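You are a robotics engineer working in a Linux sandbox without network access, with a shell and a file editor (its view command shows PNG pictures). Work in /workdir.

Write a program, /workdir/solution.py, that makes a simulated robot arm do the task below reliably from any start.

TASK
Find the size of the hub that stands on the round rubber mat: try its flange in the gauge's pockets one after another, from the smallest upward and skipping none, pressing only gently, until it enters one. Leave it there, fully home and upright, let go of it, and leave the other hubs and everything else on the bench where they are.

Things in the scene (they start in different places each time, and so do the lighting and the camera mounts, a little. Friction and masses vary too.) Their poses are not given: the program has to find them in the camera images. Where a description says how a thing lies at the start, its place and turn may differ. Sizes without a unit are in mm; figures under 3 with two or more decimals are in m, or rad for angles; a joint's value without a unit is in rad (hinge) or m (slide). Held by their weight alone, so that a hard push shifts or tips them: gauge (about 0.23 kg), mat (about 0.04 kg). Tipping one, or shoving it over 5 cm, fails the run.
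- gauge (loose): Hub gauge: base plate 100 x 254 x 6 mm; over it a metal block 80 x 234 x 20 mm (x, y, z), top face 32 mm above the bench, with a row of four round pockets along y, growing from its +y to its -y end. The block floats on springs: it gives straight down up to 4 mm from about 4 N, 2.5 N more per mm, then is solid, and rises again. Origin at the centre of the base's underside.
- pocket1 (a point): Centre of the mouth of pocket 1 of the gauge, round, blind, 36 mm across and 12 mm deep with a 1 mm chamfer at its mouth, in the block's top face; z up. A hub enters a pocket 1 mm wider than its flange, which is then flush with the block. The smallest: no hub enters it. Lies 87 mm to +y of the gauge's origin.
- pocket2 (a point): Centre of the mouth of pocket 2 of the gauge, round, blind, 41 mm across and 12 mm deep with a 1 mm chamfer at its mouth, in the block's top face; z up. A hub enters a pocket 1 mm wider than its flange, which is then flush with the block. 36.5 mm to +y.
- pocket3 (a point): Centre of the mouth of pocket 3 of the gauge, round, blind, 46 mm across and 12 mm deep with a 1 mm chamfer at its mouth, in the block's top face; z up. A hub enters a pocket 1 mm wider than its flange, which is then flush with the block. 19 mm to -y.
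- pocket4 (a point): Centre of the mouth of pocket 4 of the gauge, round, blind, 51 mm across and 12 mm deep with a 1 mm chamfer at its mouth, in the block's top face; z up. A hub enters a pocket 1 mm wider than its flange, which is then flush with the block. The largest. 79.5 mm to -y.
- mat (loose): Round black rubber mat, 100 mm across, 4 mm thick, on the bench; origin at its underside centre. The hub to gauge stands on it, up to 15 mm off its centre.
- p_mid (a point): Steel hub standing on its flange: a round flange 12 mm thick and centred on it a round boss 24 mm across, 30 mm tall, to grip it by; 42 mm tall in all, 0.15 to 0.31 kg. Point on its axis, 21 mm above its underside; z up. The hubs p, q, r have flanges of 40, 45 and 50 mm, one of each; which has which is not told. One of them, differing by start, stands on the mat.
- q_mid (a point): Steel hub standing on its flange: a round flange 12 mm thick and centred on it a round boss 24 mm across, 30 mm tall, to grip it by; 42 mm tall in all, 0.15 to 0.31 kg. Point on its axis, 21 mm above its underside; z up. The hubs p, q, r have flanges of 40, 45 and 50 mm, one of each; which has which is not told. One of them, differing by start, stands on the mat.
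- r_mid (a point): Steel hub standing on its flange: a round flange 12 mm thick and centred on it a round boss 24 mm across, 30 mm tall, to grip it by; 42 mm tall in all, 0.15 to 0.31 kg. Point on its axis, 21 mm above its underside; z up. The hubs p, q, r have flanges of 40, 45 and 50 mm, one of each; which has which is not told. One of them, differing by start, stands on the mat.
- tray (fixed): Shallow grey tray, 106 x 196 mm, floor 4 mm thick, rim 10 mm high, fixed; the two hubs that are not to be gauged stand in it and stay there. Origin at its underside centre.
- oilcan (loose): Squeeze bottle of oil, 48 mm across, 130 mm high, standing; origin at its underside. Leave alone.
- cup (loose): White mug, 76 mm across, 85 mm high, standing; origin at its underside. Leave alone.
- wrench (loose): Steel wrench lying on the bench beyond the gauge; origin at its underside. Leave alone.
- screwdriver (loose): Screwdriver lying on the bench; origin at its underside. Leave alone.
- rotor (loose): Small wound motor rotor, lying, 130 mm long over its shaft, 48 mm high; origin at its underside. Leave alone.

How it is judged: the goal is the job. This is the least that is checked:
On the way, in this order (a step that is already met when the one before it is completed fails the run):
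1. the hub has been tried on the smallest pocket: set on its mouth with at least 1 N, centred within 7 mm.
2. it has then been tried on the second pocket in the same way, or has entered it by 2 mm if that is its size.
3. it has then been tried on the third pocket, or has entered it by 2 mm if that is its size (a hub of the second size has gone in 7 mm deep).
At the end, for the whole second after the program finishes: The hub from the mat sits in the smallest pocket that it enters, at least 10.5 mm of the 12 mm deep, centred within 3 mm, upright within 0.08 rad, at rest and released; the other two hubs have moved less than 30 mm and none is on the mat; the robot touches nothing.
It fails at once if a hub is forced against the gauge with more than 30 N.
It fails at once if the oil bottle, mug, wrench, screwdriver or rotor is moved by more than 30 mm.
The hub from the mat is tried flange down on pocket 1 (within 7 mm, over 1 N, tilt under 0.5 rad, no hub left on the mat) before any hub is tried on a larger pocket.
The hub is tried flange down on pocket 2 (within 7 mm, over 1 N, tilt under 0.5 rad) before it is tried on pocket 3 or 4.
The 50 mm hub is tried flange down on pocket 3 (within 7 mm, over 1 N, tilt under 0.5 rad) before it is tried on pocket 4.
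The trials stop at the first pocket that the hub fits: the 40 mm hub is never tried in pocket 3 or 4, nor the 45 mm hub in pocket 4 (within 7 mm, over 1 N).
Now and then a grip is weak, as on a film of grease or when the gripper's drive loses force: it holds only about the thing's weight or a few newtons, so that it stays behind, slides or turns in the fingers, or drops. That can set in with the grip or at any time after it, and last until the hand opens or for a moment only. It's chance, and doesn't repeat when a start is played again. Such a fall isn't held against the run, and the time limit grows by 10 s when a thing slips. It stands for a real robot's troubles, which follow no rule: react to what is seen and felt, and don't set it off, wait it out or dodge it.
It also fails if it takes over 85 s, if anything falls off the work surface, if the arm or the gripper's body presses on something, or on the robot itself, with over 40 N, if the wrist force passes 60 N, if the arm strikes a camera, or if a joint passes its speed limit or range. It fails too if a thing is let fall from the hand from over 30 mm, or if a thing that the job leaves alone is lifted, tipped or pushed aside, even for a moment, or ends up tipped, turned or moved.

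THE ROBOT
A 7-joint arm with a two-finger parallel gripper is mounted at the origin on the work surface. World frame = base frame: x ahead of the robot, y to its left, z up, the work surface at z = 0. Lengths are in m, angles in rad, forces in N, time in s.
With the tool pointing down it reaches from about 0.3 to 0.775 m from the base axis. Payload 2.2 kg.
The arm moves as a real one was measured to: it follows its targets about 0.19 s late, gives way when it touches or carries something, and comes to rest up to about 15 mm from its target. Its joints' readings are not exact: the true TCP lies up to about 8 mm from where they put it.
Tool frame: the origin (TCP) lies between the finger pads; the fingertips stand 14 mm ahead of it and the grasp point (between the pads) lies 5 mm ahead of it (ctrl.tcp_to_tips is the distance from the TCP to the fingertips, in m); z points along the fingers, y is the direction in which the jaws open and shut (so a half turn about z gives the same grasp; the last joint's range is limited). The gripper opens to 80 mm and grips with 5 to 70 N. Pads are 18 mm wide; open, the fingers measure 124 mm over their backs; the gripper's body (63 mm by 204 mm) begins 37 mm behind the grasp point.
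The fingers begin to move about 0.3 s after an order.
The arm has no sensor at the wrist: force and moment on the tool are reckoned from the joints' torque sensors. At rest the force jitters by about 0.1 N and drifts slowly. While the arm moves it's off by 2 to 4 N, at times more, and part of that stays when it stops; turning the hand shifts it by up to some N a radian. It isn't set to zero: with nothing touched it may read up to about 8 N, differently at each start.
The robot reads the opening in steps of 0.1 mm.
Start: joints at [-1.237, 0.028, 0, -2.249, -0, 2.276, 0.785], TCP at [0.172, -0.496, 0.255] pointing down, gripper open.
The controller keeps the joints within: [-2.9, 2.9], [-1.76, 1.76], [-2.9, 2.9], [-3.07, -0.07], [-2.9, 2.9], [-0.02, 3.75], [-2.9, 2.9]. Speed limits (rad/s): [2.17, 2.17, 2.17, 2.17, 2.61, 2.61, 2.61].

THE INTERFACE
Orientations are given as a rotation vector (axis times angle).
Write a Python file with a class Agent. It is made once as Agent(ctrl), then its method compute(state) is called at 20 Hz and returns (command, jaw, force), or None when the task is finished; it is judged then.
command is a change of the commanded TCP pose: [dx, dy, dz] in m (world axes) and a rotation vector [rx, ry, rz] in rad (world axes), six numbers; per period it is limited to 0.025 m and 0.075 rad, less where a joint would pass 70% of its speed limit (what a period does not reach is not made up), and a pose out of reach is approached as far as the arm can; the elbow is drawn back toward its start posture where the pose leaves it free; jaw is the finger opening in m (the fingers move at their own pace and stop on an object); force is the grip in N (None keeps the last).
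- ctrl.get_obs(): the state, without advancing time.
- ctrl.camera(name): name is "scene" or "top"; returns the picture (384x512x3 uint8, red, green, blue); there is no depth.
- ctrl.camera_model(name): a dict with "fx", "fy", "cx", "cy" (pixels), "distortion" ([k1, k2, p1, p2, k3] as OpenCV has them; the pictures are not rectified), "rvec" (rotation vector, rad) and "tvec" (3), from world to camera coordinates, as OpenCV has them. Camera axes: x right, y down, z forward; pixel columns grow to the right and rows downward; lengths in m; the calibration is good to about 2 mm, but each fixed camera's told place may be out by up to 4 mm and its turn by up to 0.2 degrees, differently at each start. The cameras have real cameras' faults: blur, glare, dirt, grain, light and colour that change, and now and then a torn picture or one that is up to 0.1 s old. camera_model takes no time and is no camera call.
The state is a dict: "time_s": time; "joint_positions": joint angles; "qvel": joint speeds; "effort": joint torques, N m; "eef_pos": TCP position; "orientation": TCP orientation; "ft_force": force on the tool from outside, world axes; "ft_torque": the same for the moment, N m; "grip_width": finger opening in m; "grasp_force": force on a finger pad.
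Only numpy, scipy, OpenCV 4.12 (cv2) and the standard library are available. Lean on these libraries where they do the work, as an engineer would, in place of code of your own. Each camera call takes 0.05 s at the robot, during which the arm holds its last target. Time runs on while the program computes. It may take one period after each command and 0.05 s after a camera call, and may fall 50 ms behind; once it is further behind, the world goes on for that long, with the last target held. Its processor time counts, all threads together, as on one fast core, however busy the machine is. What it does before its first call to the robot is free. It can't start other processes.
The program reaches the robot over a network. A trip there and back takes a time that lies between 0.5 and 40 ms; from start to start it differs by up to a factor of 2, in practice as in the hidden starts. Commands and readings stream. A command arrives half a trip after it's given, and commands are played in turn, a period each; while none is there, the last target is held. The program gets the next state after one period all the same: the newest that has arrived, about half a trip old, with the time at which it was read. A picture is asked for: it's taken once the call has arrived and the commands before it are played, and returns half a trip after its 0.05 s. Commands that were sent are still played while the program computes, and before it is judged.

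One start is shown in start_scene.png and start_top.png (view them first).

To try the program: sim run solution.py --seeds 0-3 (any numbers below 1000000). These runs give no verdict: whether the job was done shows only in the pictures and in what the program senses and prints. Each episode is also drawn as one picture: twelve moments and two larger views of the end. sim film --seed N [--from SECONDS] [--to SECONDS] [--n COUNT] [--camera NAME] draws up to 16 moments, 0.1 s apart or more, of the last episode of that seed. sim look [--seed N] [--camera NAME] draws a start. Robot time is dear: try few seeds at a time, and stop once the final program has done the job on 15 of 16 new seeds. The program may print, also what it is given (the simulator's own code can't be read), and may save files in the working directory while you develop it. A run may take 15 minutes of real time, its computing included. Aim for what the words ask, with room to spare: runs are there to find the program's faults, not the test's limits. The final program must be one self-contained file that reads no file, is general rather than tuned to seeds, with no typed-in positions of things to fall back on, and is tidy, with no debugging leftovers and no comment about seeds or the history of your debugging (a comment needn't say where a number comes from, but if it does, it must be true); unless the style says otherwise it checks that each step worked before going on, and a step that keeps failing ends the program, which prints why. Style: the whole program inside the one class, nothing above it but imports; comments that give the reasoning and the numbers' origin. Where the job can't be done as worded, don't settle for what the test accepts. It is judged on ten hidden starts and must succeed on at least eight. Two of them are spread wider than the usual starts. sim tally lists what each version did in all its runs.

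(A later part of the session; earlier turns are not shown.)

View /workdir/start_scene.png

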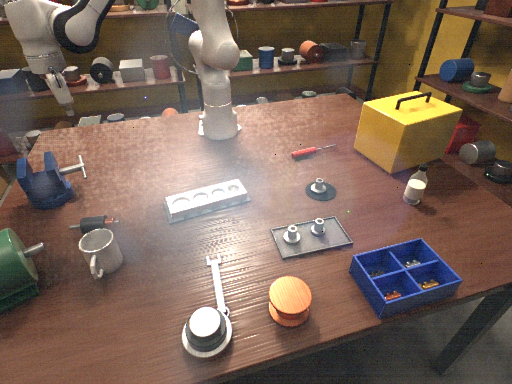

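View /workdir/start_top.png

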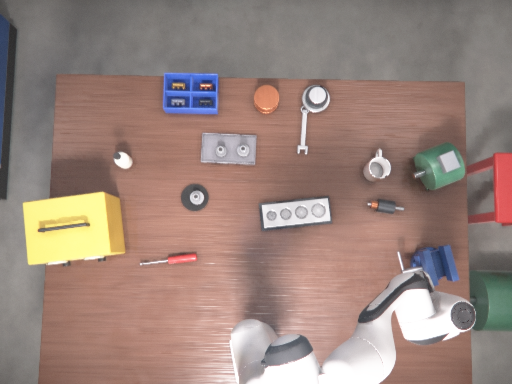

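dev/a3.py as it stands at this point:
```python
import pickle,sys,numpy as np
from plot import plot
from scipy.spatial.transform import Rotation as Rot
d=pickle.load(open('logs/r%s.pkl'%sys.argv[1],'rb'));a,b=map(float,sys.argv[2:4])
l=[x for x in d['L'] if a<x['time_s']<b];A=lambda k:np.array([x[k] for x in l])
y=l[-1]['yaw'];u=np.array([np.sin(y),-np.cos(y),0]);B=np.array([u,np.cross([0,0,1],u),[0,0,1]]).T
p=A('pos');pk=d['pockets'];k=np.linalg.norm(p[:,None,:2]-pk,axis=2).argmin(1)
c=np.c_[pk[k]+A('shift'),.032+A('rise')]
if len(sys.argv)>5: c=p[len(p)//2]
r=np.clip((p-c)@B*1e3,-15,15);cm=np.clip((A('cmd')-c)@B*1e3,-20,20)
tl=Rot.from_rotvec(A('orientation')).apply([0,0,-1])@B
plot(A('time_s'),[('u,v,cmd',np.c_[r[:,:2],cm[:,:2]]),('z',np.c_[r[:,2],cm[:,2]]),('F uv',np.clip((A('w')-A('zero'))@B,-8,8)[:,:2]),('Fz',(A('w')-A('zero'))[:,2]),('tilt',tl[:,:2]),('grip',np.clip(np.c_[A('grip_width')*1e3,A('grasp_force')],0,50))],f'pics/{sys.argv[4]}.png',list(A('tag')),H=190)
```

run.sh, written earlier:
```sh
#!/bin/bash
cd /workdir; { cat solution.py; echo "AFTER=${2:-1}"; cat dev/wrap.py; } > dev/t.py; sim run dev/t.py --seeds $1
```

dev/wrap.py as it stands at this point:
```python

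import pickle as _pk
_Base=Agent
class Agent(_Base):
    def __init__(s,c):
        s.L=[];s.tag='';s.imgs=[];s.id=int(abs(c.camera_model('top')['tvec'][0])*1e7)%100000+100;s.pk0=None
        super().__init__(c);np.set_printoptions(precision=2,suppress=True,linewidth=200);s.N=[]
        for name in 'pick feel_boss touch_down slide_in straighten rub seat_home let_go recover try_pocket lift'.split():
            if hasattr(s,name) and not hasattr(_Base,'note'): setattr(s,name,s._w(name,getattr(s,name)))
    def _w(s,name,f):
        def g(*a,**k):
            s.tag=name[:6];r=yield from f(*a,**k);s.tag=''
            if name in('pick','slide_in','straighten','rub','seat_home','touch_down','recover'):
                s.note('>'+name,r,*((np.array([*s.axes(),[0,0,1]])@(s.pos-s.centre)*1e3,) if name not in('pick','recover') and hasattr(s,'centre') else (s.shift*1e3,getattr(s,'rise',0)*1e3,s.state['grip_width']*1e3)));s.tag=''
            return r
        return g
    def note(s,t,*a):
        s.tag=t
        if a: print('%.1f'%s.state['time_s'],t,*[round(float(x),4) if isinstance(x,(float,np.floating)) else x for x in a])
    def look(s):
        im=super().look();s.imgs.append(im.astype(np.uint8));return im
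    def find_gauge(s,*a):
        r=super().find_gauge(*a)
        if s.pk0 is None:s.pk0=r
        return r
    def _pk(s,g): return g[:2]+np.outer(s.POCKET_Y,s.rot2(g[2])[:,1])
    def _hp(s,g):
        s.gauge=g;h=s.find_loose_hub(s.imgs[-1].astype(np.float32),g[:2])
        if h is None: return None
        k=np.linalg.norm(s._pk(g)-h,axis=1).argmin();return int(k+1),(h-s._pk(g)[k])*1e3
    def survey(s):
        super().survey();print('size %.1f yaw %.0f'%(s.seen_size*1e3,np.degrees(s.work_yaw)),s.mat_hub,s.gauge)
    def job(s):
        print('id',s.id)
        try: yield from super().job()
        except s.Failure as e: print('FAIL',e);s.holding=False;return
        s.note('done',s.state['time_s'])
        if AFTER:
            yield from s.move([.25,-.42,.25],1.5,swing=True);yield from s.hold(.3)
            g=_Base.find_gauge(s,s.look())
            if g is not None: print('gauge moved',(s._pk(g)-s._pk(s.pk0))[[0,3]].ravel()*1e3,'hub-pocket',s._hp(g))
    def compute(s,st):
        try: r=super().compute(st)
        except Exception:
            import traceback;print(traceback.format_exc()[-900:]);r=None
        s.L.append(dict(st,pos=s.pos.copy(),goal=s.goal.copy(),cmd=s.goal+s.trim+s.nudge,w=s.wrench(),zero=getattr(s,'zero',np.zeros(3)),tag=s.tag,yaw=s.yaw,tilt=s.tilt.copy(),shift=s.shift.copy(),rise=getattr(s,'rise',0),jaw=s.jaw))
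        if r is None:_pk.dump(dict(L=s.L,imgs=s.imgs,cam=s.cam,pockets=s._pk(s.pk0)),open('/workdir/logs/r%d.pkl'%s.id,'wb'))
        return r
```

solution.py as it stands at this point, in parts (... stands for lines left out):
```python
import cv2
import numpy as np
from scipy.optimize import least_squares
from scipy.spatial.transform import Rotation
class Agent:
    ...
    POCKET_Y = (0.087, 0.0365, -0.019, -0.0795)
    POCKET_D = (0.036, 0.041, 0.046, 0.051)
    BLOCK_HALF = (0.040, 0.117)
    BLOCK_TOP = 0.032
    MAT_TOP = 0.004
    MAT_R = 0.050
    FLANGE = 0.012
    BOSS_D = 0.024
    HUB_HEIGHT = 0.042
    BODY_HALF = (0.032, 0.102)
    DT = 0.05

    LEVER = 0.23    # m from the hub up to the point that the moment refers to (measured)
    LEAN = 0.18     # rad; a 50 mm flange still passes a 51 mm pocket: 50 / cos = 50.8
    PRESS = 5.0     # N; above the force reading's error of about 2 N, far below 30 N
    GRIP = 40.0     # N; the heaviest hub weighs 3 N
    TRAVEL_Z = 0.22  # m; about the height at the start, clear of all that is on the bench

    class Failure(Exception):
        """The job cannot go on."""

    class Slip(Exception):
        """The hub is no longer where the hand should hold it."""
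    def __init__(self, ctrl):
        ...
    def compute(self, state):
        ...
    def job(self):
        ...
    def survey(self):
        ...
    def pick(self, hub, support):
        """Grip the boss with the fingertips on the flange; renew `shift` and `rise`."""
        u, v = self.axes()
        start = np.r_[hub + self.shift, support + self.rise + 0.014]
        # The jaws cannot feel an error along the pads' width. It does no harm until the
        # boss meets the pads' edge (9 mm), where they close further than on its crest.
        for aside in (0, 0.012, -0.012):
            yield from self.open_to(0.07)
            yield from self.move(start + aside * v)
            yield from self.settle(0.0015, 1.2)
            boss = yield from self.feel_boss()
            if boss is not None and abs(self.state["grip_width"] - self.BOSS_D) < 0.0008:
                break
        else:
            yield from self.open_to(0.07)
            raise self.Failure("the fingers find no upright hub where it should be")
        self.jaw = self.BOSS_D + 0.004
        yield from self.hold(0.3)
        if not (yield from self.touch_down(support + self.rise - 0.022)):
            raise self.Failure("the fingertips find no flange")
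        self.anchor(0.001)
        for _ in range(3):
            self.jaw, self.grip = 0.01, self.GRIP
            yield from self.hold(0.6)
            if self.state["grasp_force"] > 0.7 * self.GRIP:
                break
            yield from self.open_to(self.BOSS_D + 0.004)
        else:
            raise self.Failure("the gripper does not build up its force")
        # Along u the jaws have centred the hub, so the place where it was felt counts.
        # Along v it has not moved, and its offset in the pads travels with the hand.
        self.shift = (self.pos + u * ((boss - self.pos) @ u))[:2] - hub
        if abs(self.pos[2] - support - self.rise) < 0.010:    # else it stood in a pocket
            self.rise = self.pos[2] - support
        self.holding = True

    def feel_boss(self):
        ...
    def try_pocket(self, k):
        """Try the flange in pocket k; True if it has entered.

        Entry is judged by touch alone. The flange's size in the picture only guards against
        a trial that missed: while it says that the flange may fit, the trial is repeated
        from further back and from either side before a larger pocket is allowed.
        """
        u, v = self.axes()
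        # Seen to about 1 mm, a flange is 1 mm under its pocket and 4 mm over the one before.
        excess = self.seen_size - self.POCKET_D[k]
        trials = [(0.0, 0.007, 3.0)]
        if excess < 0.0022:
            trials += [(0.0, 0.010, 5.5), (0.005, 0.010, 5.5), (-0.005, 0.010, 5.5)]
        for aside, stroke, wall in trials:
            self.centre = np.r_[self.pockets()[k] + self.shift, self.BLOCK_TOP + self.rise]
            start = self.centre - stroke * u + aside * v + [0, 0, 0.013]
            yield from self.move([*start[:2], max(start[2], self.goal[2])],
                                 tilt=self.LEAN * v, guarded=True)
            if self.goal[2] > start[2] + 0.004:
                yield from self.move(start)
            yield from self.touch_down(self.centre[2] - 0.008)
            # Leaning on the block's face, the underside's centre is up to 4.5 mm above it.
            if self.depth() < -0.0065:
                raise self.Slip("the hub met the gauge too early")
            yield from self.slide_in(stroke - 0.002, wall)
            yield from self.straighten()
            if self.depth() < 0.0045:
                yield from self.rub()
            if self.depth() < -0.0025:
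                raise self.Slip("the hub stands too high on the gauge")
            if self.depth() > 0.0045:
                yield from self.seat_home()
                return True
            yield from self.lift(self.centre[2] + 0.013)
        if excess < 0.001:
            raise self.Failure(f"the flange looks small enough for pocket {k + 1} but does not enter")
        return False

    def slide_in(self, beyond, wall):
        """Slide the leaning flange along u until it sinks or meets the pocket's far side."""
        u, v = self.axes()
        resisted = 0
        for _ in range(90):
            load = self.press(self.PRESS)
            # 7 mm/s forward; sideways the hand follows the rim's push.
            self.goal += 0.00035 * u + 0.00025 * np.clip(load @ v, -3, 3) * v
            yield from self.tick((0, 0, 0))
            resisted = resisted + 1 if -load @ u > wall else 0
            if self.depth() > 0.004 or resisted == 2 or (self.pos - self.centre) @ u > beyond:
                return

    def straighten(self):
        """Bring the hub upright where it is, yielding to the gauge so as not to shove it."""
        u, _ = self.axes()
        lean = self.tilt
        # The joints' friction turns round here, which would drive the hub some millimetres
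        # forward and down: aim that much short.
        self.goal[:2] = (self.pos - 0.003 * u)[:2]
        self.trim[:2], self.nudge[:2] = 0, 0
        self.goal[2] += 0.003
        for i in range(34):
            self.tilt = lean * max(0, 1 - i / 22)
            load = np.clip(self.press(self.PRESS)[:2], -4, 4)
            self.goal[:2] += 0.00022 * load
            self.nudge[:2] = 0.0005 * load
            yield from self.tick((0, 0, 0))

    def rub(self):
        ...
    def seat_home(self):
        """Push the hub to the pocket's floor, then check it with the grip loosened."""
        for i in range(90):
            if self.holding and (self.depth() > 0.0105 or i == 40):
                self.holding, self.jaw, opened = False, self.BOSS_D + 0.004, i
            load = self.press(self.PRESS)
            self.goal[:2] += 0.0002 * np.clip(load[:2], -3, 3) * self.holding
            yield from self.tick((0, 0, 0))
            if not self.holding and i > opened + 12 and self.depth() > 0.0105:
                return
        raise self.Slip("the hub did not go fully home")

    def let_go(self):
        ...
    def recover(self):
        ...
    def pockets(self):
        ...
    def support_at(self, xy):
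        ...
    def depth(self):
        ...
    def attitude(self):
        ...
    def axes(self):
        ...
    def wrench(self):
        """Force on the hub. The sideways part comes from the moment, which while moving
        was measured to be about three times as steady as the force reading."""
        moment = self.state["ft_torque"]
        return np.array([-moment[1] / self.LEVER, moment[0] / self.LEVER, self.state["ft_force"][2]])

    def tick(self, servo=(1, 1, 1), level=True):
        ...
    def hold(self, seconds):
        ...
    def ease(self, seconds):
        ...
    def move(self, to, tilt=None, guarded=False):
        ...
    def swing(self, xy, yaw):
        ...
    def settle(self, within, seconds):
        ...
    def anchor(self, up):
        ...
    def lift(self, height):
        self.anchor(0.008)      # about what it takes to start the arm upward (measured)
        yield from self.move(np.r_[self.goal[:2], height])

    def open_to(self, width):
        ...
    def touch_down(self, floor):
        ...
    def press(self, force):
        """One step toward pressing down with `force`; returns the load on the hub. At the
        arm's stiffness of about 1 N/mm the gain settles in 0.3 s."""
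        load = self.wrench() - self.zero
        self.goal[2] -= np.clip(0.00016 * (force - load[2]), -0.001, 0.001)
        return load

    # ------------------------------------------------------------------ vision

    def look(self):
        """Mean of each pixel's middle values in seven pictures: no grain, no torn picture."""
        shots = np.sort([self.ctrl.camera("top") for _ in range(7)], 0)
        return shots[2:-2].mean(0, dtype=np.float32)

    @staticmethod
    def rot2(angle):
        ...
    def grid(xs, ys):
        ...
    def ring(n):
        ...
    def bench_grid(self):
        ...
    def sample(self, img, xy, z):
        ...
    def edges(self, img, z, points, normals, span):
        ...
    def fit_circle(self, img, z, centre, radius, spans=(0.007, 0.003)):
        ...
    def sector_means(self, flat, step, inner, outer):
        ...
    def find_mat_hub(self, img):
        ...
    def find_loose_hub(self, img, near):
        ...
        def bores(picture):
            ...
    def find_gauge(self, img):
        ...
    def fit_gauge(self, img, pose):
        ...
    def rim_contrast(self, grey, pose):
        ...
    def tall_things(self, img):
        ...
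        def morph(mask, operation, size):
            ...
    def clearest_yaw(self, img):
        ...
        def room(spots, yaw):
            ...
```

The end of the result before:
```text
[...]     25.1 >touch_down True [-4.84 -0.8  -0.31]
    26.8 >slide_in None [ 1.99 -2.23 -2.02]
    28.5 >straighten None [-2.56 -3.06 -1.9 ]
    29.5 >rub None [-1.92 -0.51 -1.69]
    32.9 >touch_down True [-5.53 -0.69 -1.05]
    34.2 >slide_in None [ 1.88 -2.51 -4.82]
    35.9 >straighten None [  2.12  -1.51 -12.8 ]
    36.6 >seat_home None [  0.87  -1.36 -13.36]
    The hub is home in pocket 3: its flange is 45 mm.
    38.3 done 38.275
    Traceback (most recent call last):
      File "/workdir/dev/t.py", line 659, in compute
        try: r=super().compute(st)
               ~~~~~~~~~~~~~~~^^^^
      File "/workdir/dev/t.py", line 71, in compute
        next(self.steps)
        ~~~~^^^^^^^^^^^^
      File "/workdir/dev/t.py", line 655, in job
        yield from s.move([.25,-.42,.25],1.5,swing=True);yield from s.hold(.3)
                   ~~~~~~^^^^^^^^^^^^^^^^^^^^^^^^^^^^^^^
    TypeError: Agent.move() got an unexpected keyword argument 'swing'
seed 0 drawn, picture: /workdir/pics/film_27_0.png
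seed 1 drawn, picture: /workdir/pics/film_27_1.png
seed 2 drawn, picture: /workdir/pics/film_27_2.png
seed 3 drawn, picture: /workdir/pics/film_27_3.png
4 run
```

```bash
cd /workdir; sed -i 's/yield from s.move(\[.25,-.42,.25\],1.5,swing=True)/yield from s.move(np.r_[s.goal[:2],.2]);yield from s.swing(s.rot2(-.7)@s.goal[:2],s.yaw-.7)/' dev/wrap.py; python3 dev/a3.py 57339 15 43.6 a0; python3 dev/a3.py 69350 15 38.2 a1; python3 dev/a3.py 69615 4 15 a2 1
```

View /workdir/pics/a0.png

View /workdir/pics/a1.png

View /workdir/pics/a2.png

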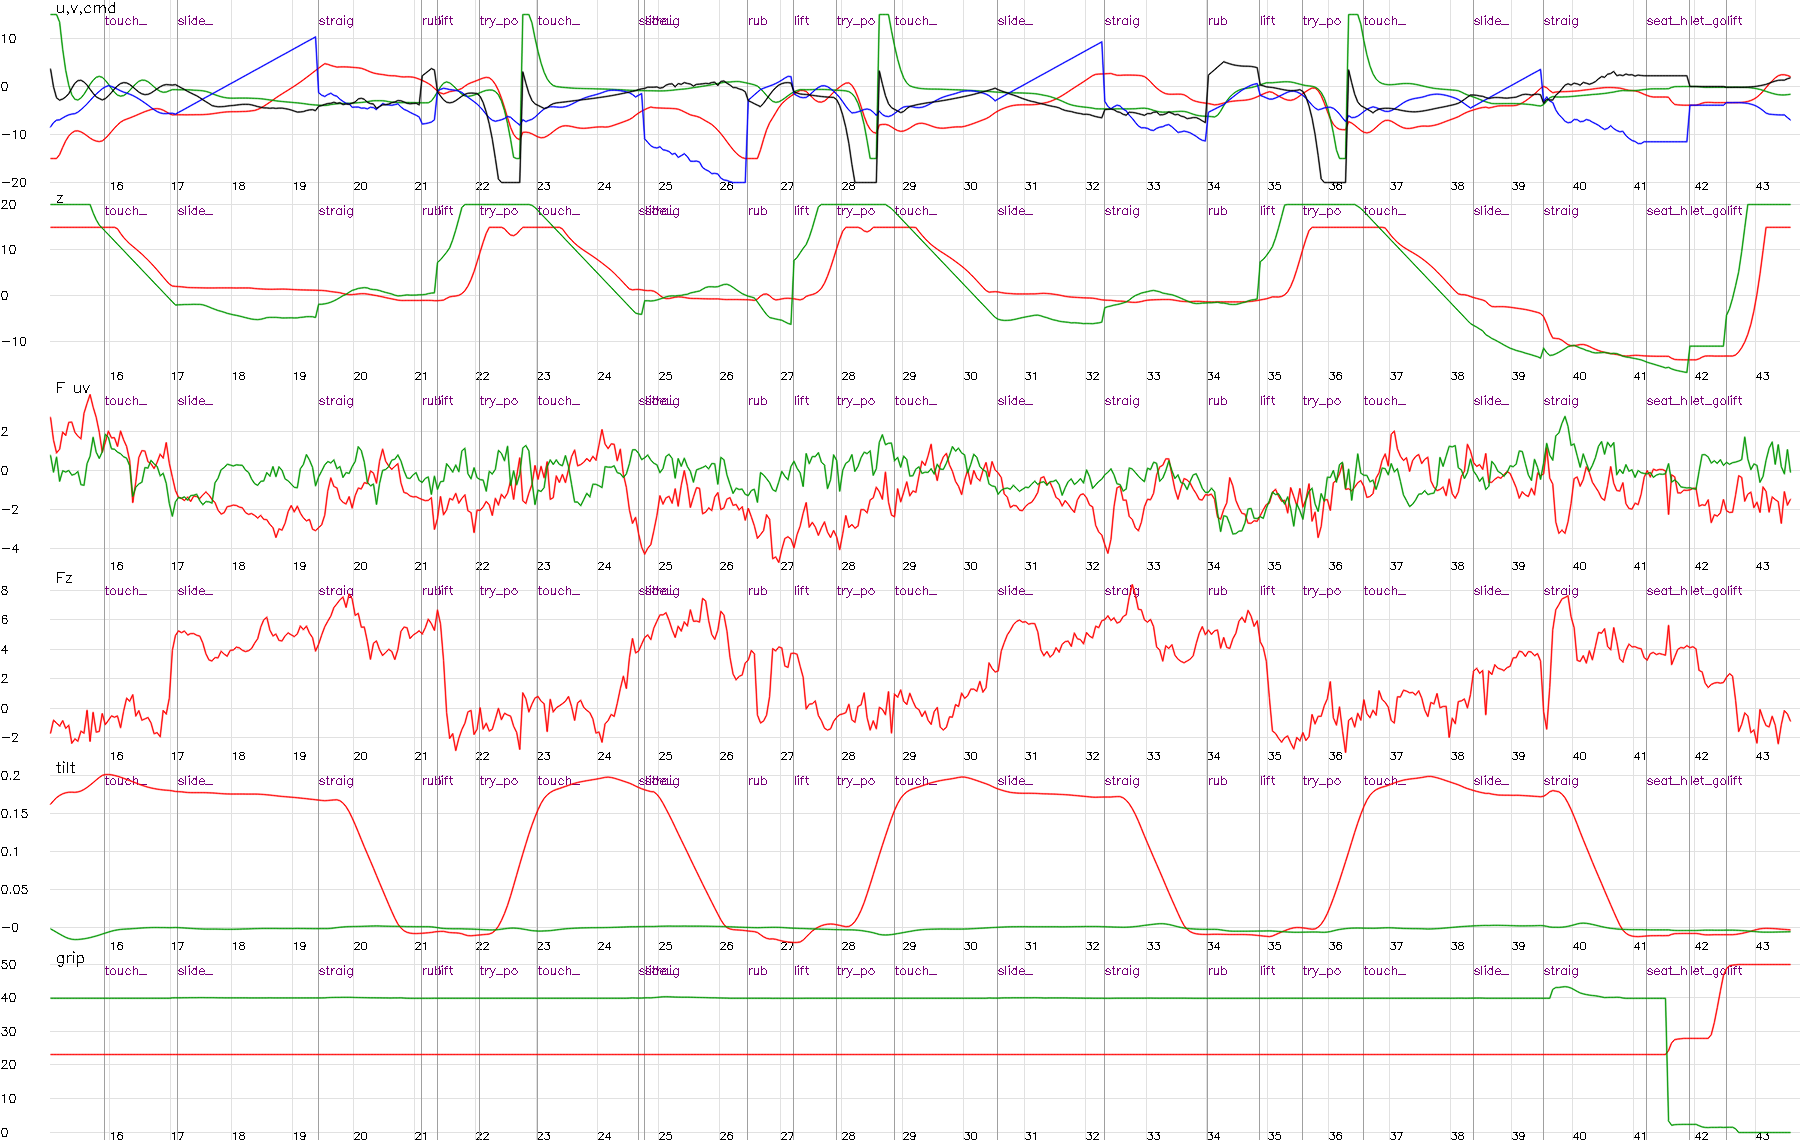

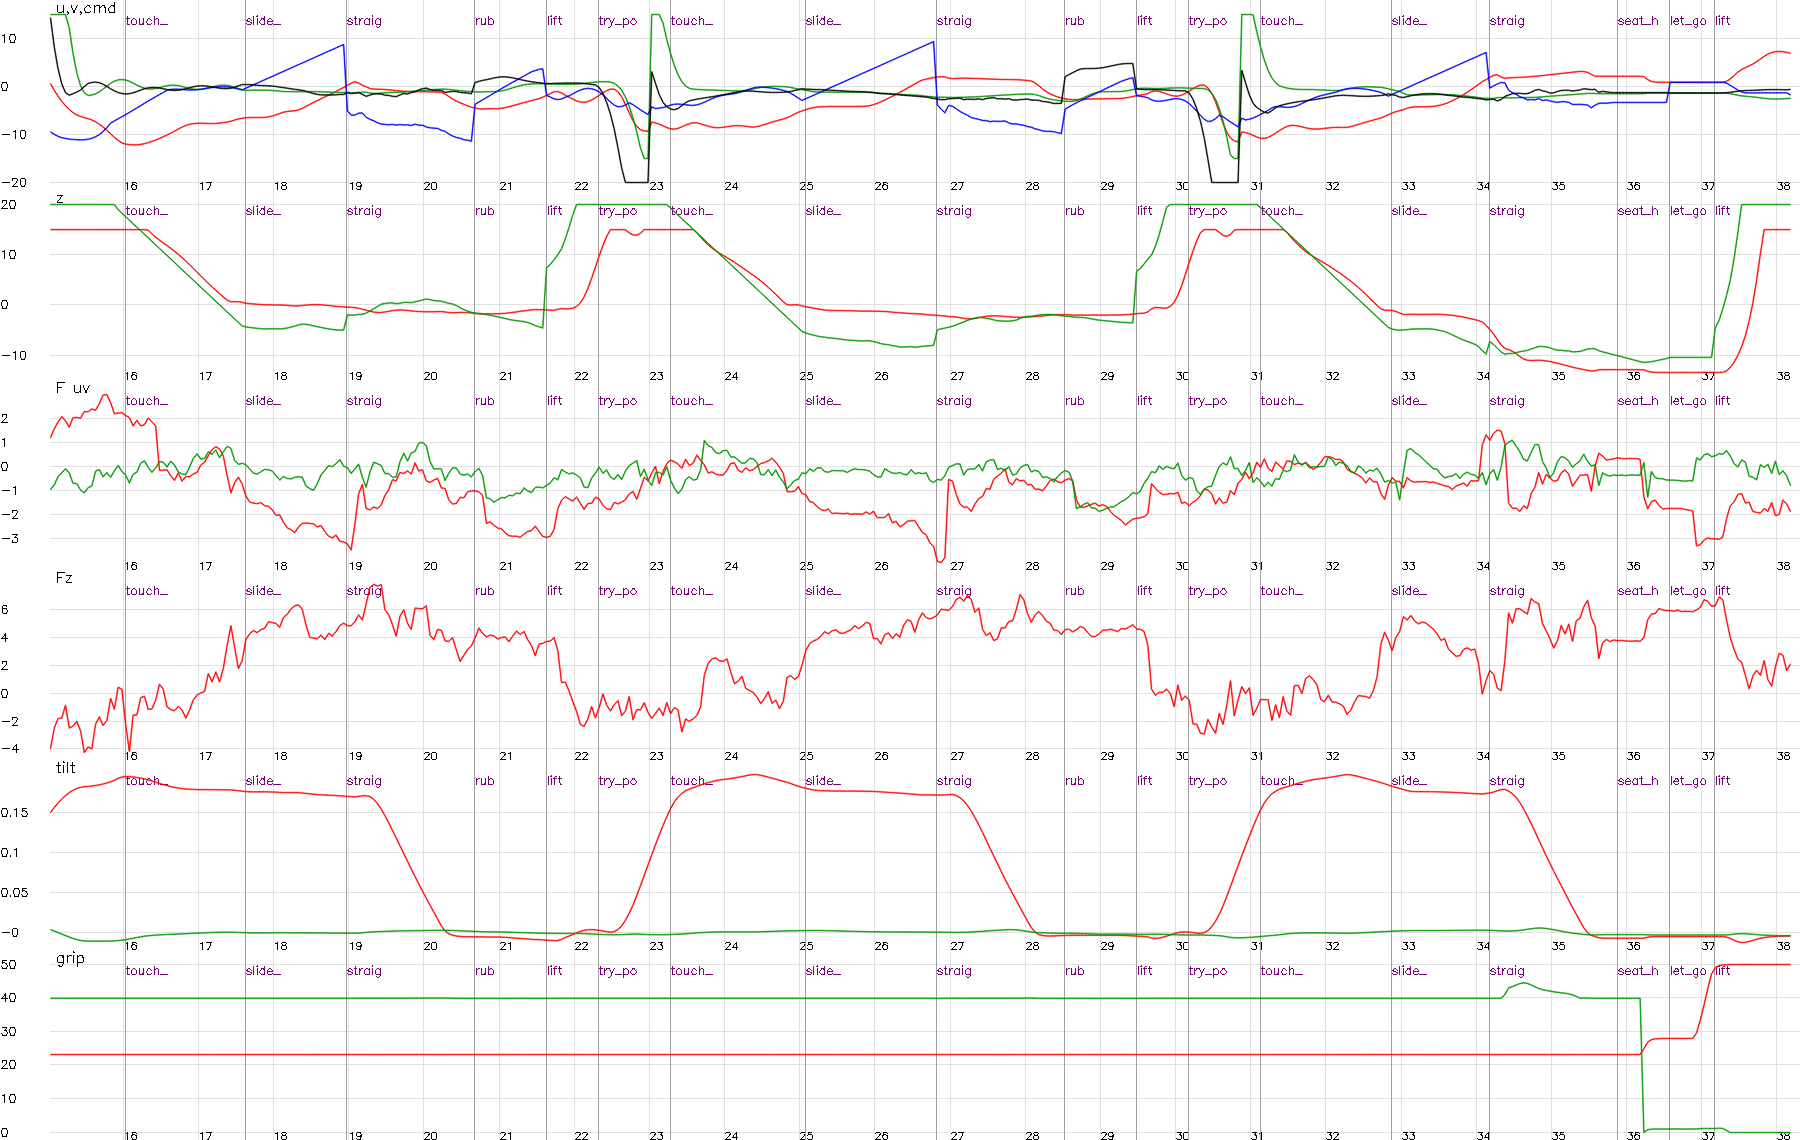

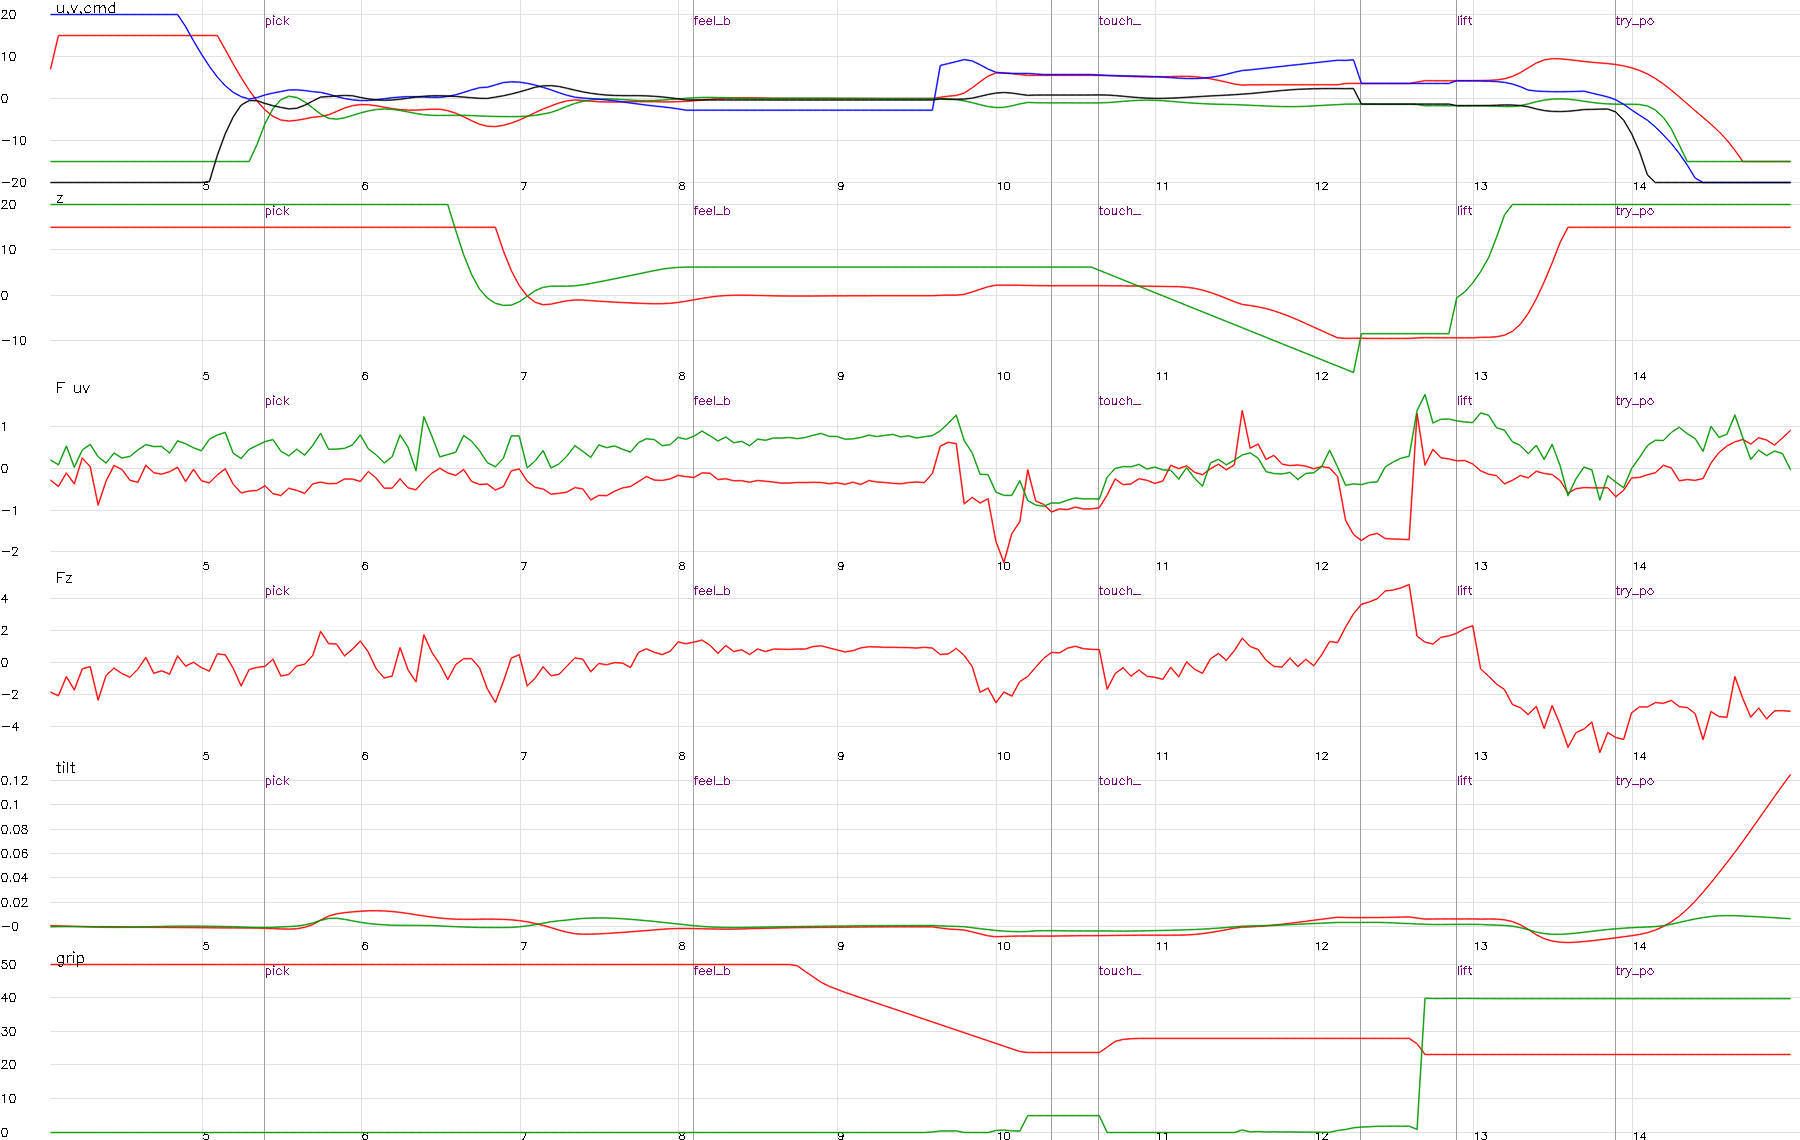

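```bash
cd /workdir; cat > dev/a4.py <<'E'
import pickle,glob,numpy as np
from scipy.spatial.transform import Rotation as Rot
np.set_printoptions(precision=2,suppress=True,linewidth=200)
for f in sorted(glob.glob('logs/r*.pkl')):
    L=pickle.load(open(f,'rb'))['L'];A=lambda k:np.array([x[k] for x in L])
    y=L[300]['yaw'];u=np.array([np.sin(y),-np.cos(y),0]);B=np.array([u,np.cross([0,0,1],u),[0,0,1]]).T
    a=Rot.from_rotvec(A('orientation')).apply([0,0,1]);w=A('w');w2=w.copy();w2[:,:2]-=a[:,:2]*w[:,2:]
    tg=A('tag');z=A('pos')[:,2]-.032-A('rise');th=np.linalg.norm(a[:,:2],axis=1);t=A('time_s')
    up=(th<.03)&(z>.003)&(t>14)&(A('grasp_force')>30);ti=(th>.15)&(z>.004)&(tg=='touch_')
    print(f,*[(np.median(k[up],0)-np.median(k[ti],0))@B for k in(w,w2,A('ft_force'))],'sd',*[np.std(k[ti]@B,0) for k in(w,w2,A('ft_force'))],np.median(w[ti],0))
E
python3 dev/a4.py
```

```text
logs/r46787.pkl [-1.93  0.11 -2.25] [-1.28  0.16 -2.25] [ 0.1   1.23 -2.25] sd [0.46 0.17 1.01] [0.63 0.16 1.01] [0.92 1.24 1.01] [ 0.95 -0.43 -3.5 ]
logs/r57339.pkl [-1.99 -0.15 -1.14] [-1.12 -0.18 -1.14] [-0.09  0.25 -1.14] sd [0.71 0.66 0.88] [0.65 0.66 0.88] [0.91 1.   0.88] [ 0.16 -4.99 -4.62]
logs/r69350.pkl [-1.53 -0.01 -0.88] [-1.18 -0.   -0.88] [ 0.34  0.26 -0.88] sd [0.25 0.33 0.88] [0.28 0.33 0.88] [0.92 0.87 0.88] [ 1.42 -0.23 -1.95]
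logs/r69615.pkl [-1.62  0.05 -0.59] [-1.12  0.03 -0.59] [ 0.57  0.8  -0.59] sd [0.13 0.27 0.71] [0.16 0.27 0.71] [0.88 0.8  0.71] [ 1.17  0.82 -2.47]
```

```bash
cd /workdir; python3 - <<'E'
s=open('solution.py').read()
def R(a,b):
    global s
    assert s.count(a)==1,a
    s=s.replace(a,b)
R('''        """Force on the hub. The sideways part comes from the moment, which while moving
        was measured to be about three times as steady as the force reading."""
        moment = self.state["ft_torque"]
        return np.array([-moment[1] / self.LEVER, moment[0] / self.LEVER, self.state["ft_force"][2]])
''','''        """Force on the hub. The sideways part comes from the moment, which is steadier than
        the force reading while the arm moves. With the hand leaning, the upward force adds
        to the moment, and its zero moves by 6.4 N a radian (measured)."""
        moment, upward = self.state["ft_torque"], self.state["ft_force"][2]
        lean = self.rot.apply([0, 0, -1])[:2]
        return np.r_[np.array([-moment[1], moment[0]]) / self.LEVER + lean * (upward - 6.4), upward]
''')
R("(0.0, 0.007, 3.0)","(0.0, 0.007, 2.2)")
R("[(0.0, 0.010, 5.5), (0.005, 0.010, 5.5), (-0.005, 0.010, 5.5)]","[(0.0, 0.011, 4.5), (0.005, 0.011, 4.5), (-0.005, 0.011, 4.5)]")
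R('''            load = np.clip(self.press(self.PRESS)[:2], -4, 4)
            self.goal[:2] += 0.00022 * load
            self.nudge[:2] = 0.0005 * load
            yield from self.tick((0, 0, 0))
''','''            yield from self.press_yielding()
''')
R('''            load = self.press(self.PRESS)
            self.goal[:2] += 0.0002 * np.clip(load[:2], -3, 3) * self.holding
            yield from self.tick((0, 0, 0))
''','''            yield from self.press_yielding()
''')
R('''    # ------------------------------------------------------------------ vision
''','''    def press_yielding(self):
        """One period of pressing, giving way to sideways loads beyond the 0.5 N of noise."""
        load = self.press(self.PRESS)[:2]
        load = np.clip(load - np.clip(load, -0.5, 0.5), -3, 3)
        self.goal[:2] += 0.00025 * load
        self.nudge[:2] = 0.0006 * load
        yield from self.tick((0, 0, 0))

    # ------------------------------------------------------------------ vision
''')
R('''        self.jaw = self.BOSS_D + 0.004
        yield from self.hold(0.3)''','''        self.jaw = self.LOOSE
        yield from self.hold(0.3)''')
s=s.replace("self.BOSS_D + 0.004","self.LOOSE")
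R('''    TRAVEL_Z =''','''    LOOSE = 0.030   # m; an opening clear of the boss with the tips still over any flange
    TRAVEL_Z =''')
R('''        self.anchor(0.008)      # about what it takes to start the arm upward (measured)
''','''        # Joint friction holds a rising hand back by about 8 mm and lets it drift outward.
        self.anchor(0.008)
        self.trim[:2] = -0.003 * self.pos[:2] / np.linalg.norm(self.pos[:2])
''')
open('solution.py','w').write(s)
w=open('dev/wrap.py').read()
w=w.replace("'seat_home','touch_down'","'touch_down'").replace("s.note('>'+name,r,","s.note('>'+name[:6],r,")
open('dev/wrap.py','w').write(w)
E
./run.sh 4-9 | grep -v -e printed -e drawn
```

```text
seed 4: ran (66.09 s, 2.78 s of it while the program computed)
  peaks (forces smoothed over 0.04 s; joint_speed as a share of its limit): {'wrist_N': 5.99, 'joint_speed': 0.26}
    id 39653
    size 39.4 yaw 75 [0.49 0.21] [ 0.5  -0.13 -0.26]
    11.5 >touch_ True [0. 0.] 0.0 30.0
    12.1 >pick None [ 7.79 -2.63] 4.3036 23.1
    At 12.4 s the hub left the fingers; taking it anew.
    18.1 >recove (array([0.5 , 0.23]), 0.004) [ 7.79 -2.63] 4.3036 50.0
    26.7 >touch_ True [ 7.79 -2.63] 4.3036 30.0
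    27.3 >pick None [ 6.59 -2.53] 4.347 23.2
    At 28.0 s the hub left the fingers; taking it anew.
    33.4 >recove (array([0.5 , 0.23]), 0.004) [ 6.59 -2.53] 4.347 50.0
    41.9 >touch_ True [ 6.59 -2.53] 4.347 30.0
    42.5 >pick None [ 6.75 -2.4 ] 4.394 23.2
    47.0 >touch_ True [-5.66 -0.07  0.88]
    49.2 >slide_ None [ 4.75 -2.03 -0.65]
    50.9 >straig None [ 5.1  -1.11 -0.51]
    51.2 >rub None [ 1.96  0.3  -0.96]
    54.6 >touch_ True [-5.01 -0.57 -0.3 ]
    56.4 >slide_ None [ 5.44 -2.53 -3.56]
    58.1 >straig None [  6.74  -1.78 -12.06]
    The hub is home in pocket 2: its flange is 40 mm.
    60.5 done 60.4917
    gauge moved [ 4.83 -0.06 -0.32  1.4 ] hub-pocket (2, array([-0.08,  0.51]))
seed 5: ran (81.26 s, 3.11 s of it while the program computed)
  peaks (forces smoothed over 0.04 s; joint_speed as a share of its limit): {'wrist_N': 7.02, 'joint_speed': 0.26}
    id 31649
    size 50.4 yaw 80 [0.46 0.18] [ 0.52 -0.12 -0.13]
    10.9 >touch_ True [0. 0.] 0.0 30.0
    11.5 >pick None [ 5.27 -1.88] 4.2344 23.2
    15.8 >touch_ True [-4.8   0.05  3.71]
    18.1 >slide_ None [5.19 1.18 2.15]
    19.8 >straig None [7.46 1.02 0.43]
    20.2 >rub None [1.8  0.35 0.27]
    23.4 >touch_ True [-7.05 -0.21  2.11]
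    24.7 >slide_ None [ 1.17 -3.25  1.04]
    26.4 >straig None [ 1.97 -2.05  0.18]
    26.9 >rub None [ 0.9  -1.78 -0.16]
    30.3 >touch_ True [-5.98 -0.37  1.44]
    32.1 >slide_ None [ 5.36  4.34 -0.42]
    33.8 >straig None [10.01  7.38 -0.28]
    34.4 >rub None [-0.95 -1.26 -0.23]
    At 36.0 s the hub caught on something; taking it anew.
    41.4 >recove (array([ 0.52, -0.17]), 0.032) [ 5.27 -1.88] 4.2344 50.0
    59.6 >touch_ True [-13.52  20.07  -0.47]
    60.2 >pick None [-15.53 -10.35] 4.0685 23.2
    63.6 >touch_ True [-3.82 -1.2   2.85]
    64.3 >slide_ None [-3.72 -1.12  2.17]
    66.0 >straig None [-1.7   0.62 -0.28]
    66.0 >rub None [-1.7   0.62 -0.28]
    68.9 >touch_ True [-11.52   0.33   3.66]
    71.4 >slide_ None [ 9.02  8.98 -1.31]
    73.1 >straig None [ 21.26  11.55 -12.18]
    The hub is home in pocket 4: its flange is 50 mm.
    75.4 done 75.4167
    gauge moved [19.11  3.05 17.69  3.25] hub-pocket (4, array([-0.61,  1.58]))
seed 6: ran (48.94 s, 3.66 s of it while the program computed)
  peaks (forces smoothed over 0.04 s; joint_speed as a share of its limit): {'wrist_N': 5.35, 'joint_speed': 0.36}
    id 75262
    size 45.1 yaw 65 [0.57 0.38] [ 0.51 -0.02 -0.07]
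    11.9 >touch_ True [0. 0.] 0.0 30.0
    12.5 >pick None [ 3.22 -4.49] 5.6351 22.0
    17.5 >touch_ True [-7.62  0.22  0.22]
    17.7 >slide_ None [-7.6   0.18 -0.03]
    19.4 >straig None [-9.01  2.01 -1.9 ]
    20.3 >rub None [-0.91 -1.37 -1.31]
    23.6 >touch_ True [-5.81 -0.05 -0.23]
    25.7 >slide_ None [ 1.05 -3.13 -1.62]
    27.4 >straig None [ 0.89 -1.23 -1.86]
    27.4 >rub None [ 0.9  -1.23 -1.86]
    30.9 >touch_ True [-5.75 -0.31 -1.25]
    31.6 >slide_ None [-3.45 -1.77 -2.4 ]
    33.3 >straig None [-4.82  0.27 -2.47]
    34.3 >rub None [-1.75  0.08 -1.46]
    37.5 >touch_ True [-9.66 -0.09 -1.02]
    39.2 >slide_ None [ 1.28 -3.66 -4.14]
    40.9 >straig None [  3.05  -3.55 -13.45]
    The hub is home in pocket 3: its flange is 45 mm.
    43.3 done 43.2583
    gauge moved [ 3.13 -1.    0.48 -0.8 ] hub-pocket (3, array([-0.12, -0.27]))
seed 7: ran (47.82 s, 2.88 s of it while the program computed)
  peaks (forces smoothed over 0.04 s; joint_speed as a share of its limit): {'wrist_N': 7.17, 'joint_speed': 0.26}
    id 15243
    size 45.3 yaw 80 [0.54 0.23] [ 0.56 -0.13 -0.16]
    11.4 >touch_ True [0. 0.] 0.0 30.0
    12.0 >pick None [ 4.88 -1.95] 4.8557 23.2
    16.5 >touch_ True [-5.49  0.3   2.62]
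    18.0 >slide_ None [-1.48 -0.21  1.58]
    19.7 >straig None [-1.    0.58 -0.82]
    19.8 >rub None [-1.    0.58 -0.82]
    23.0 >touch_ True [-7.28 -0.4   1.48]
    23.4 >slide_ None [-6.22 -0.61  1.21]
    25.1 >straig None [-5.64 -0.9  -0.47]
    26.2 >rub None [-1.69 -0.39  0.03]
    29.5 >touch_ True [-6.16 -0.48  0.81]
    30.2 >slide_ None [-4.62 -0.7   0.21]
    31.9 >straig None [-4.33 -1.43 -0.33]
    32.9 >rub None [-1.5   0.45  0.09]
    36.1 >touch_ True [-9.58 -1.47  0.14]
    37.6 >slide_ None [-0.35 -4.57 -4.38]
    39.3 >straig None [  1.39  -3.81 -11.95]
    The hub is home in pocket 3: its flange is 45 mm.
    41.7 done 41.7417
    gauge moved [ 9.7  -2.14 11.19 -2.38] hub-pocket (1, array([4.96, 4.5 ]))
seed 8: ran (42.53 s, 2.99 s of it while the program computed)
  peaks (forces smoothed over 0.04 s; joint_speed as a share of its limit): {'wrist_N': 6.95, 'joint_speed': 0.27}
    id 56204
    size 44.9 yaw 100 [0.56 0.3 ] [0.51 0.02 0.17]
    11.7 >touch_ True [0. 0.] 0.0 30.0
    12.3 >pick None [ 4.94 -0.43] 5.3163 23.2
    17.1 >touch_ True [-6.86 -0.41  0.53]
    18.3 >slide_ None [-0.65 -0.41 -0.39]
    20.0 >straig None [-0.77  0.82 -1.15]
    20.1 >rub None [-0.77  0.81 -1.15]
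    23.8 >touch_ True [-4.66 -0.83 -0.9 ]
    25.5 >slide_ None [ 0.17 -1.36 -2.19]
    27.2 >straig None [ 0.23 -0.7  -2.01]
    27.2 >rub None [ 0.23 -0.7  -2.01]
    31.2 >touch_ True [-3.99 -1.48 -3.14]
    32.1 >slide_ None [-3.87 -1.45 -4.07]
    33.8 >straig None [  0.52  -0.76 -13.76]
    The hub is home in pocket 3: its flange is 45 mm.
    36.2 done 36.1917
    gauge moved [10.23  1.75  8.76  1.5 ] hub-pocket (3, array([-0.59,  0.52]))
seed 9: ran (51.19 s, 3.85 s of it while the program computed)
  peaks (forces smoothed over 0.04 s; joint_speed as a share of its limit): {'wrist_N': 6.5, 'joint_speed': 0.29}
    id 19243
    size 51.8 yaw 100 [0.46 0.37] [ 0.46 -0.05  0.17]
    11.5 >touch_ True [0. 0.] 0.0 30.0
    12.1 >pick None [-0.81 -1.41] 4.8708 23.2
    17.0 >touch_ True [-7.52 -0.08  1.71]
    18.8 >slide_ None [ 5.15 -1.35  0.95]
    20.5 >straig None [ 5.47 -0.48 -1.65]
    20.8 >rub None [ 1.32 -0.3  -2.16]
    24.2 >touch_ True [-5.05 -0.77  0.53]
    26.0 >slide_ None [ 1.62 -2.2  -0.61]
    27.7 >straig None [ 1.26 -1.33 -1.05]
    27.8 >rub None [ 1.26 -1.33 -1.05]
    31.3 >touch_ True [-4.91 -1.34 -0.28]
    33.2 >slide_ None [ 1.39 -3.18 -2.06]
    34.9 >straig None [ 1.15 -2.29 -2.21]
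    35.1 >rub None [ 0.75 -1.56 -2.57]
    38.8 >touch_ True [-5.29 -3.   -2.44]
    39.7 >slide_ None [-2.9  -3.09 -4.64]
    41.4 >straig None [ -1.84  -2.01 -13.1 ]
    The hub is home in pocket 4: its flange is 50 mm.
    43.7 done 43.725
    gauge moved [11.96  2.82  6.37  1.99] hub-pocket (4, array([-0.26,  0.91]))
6 run
```

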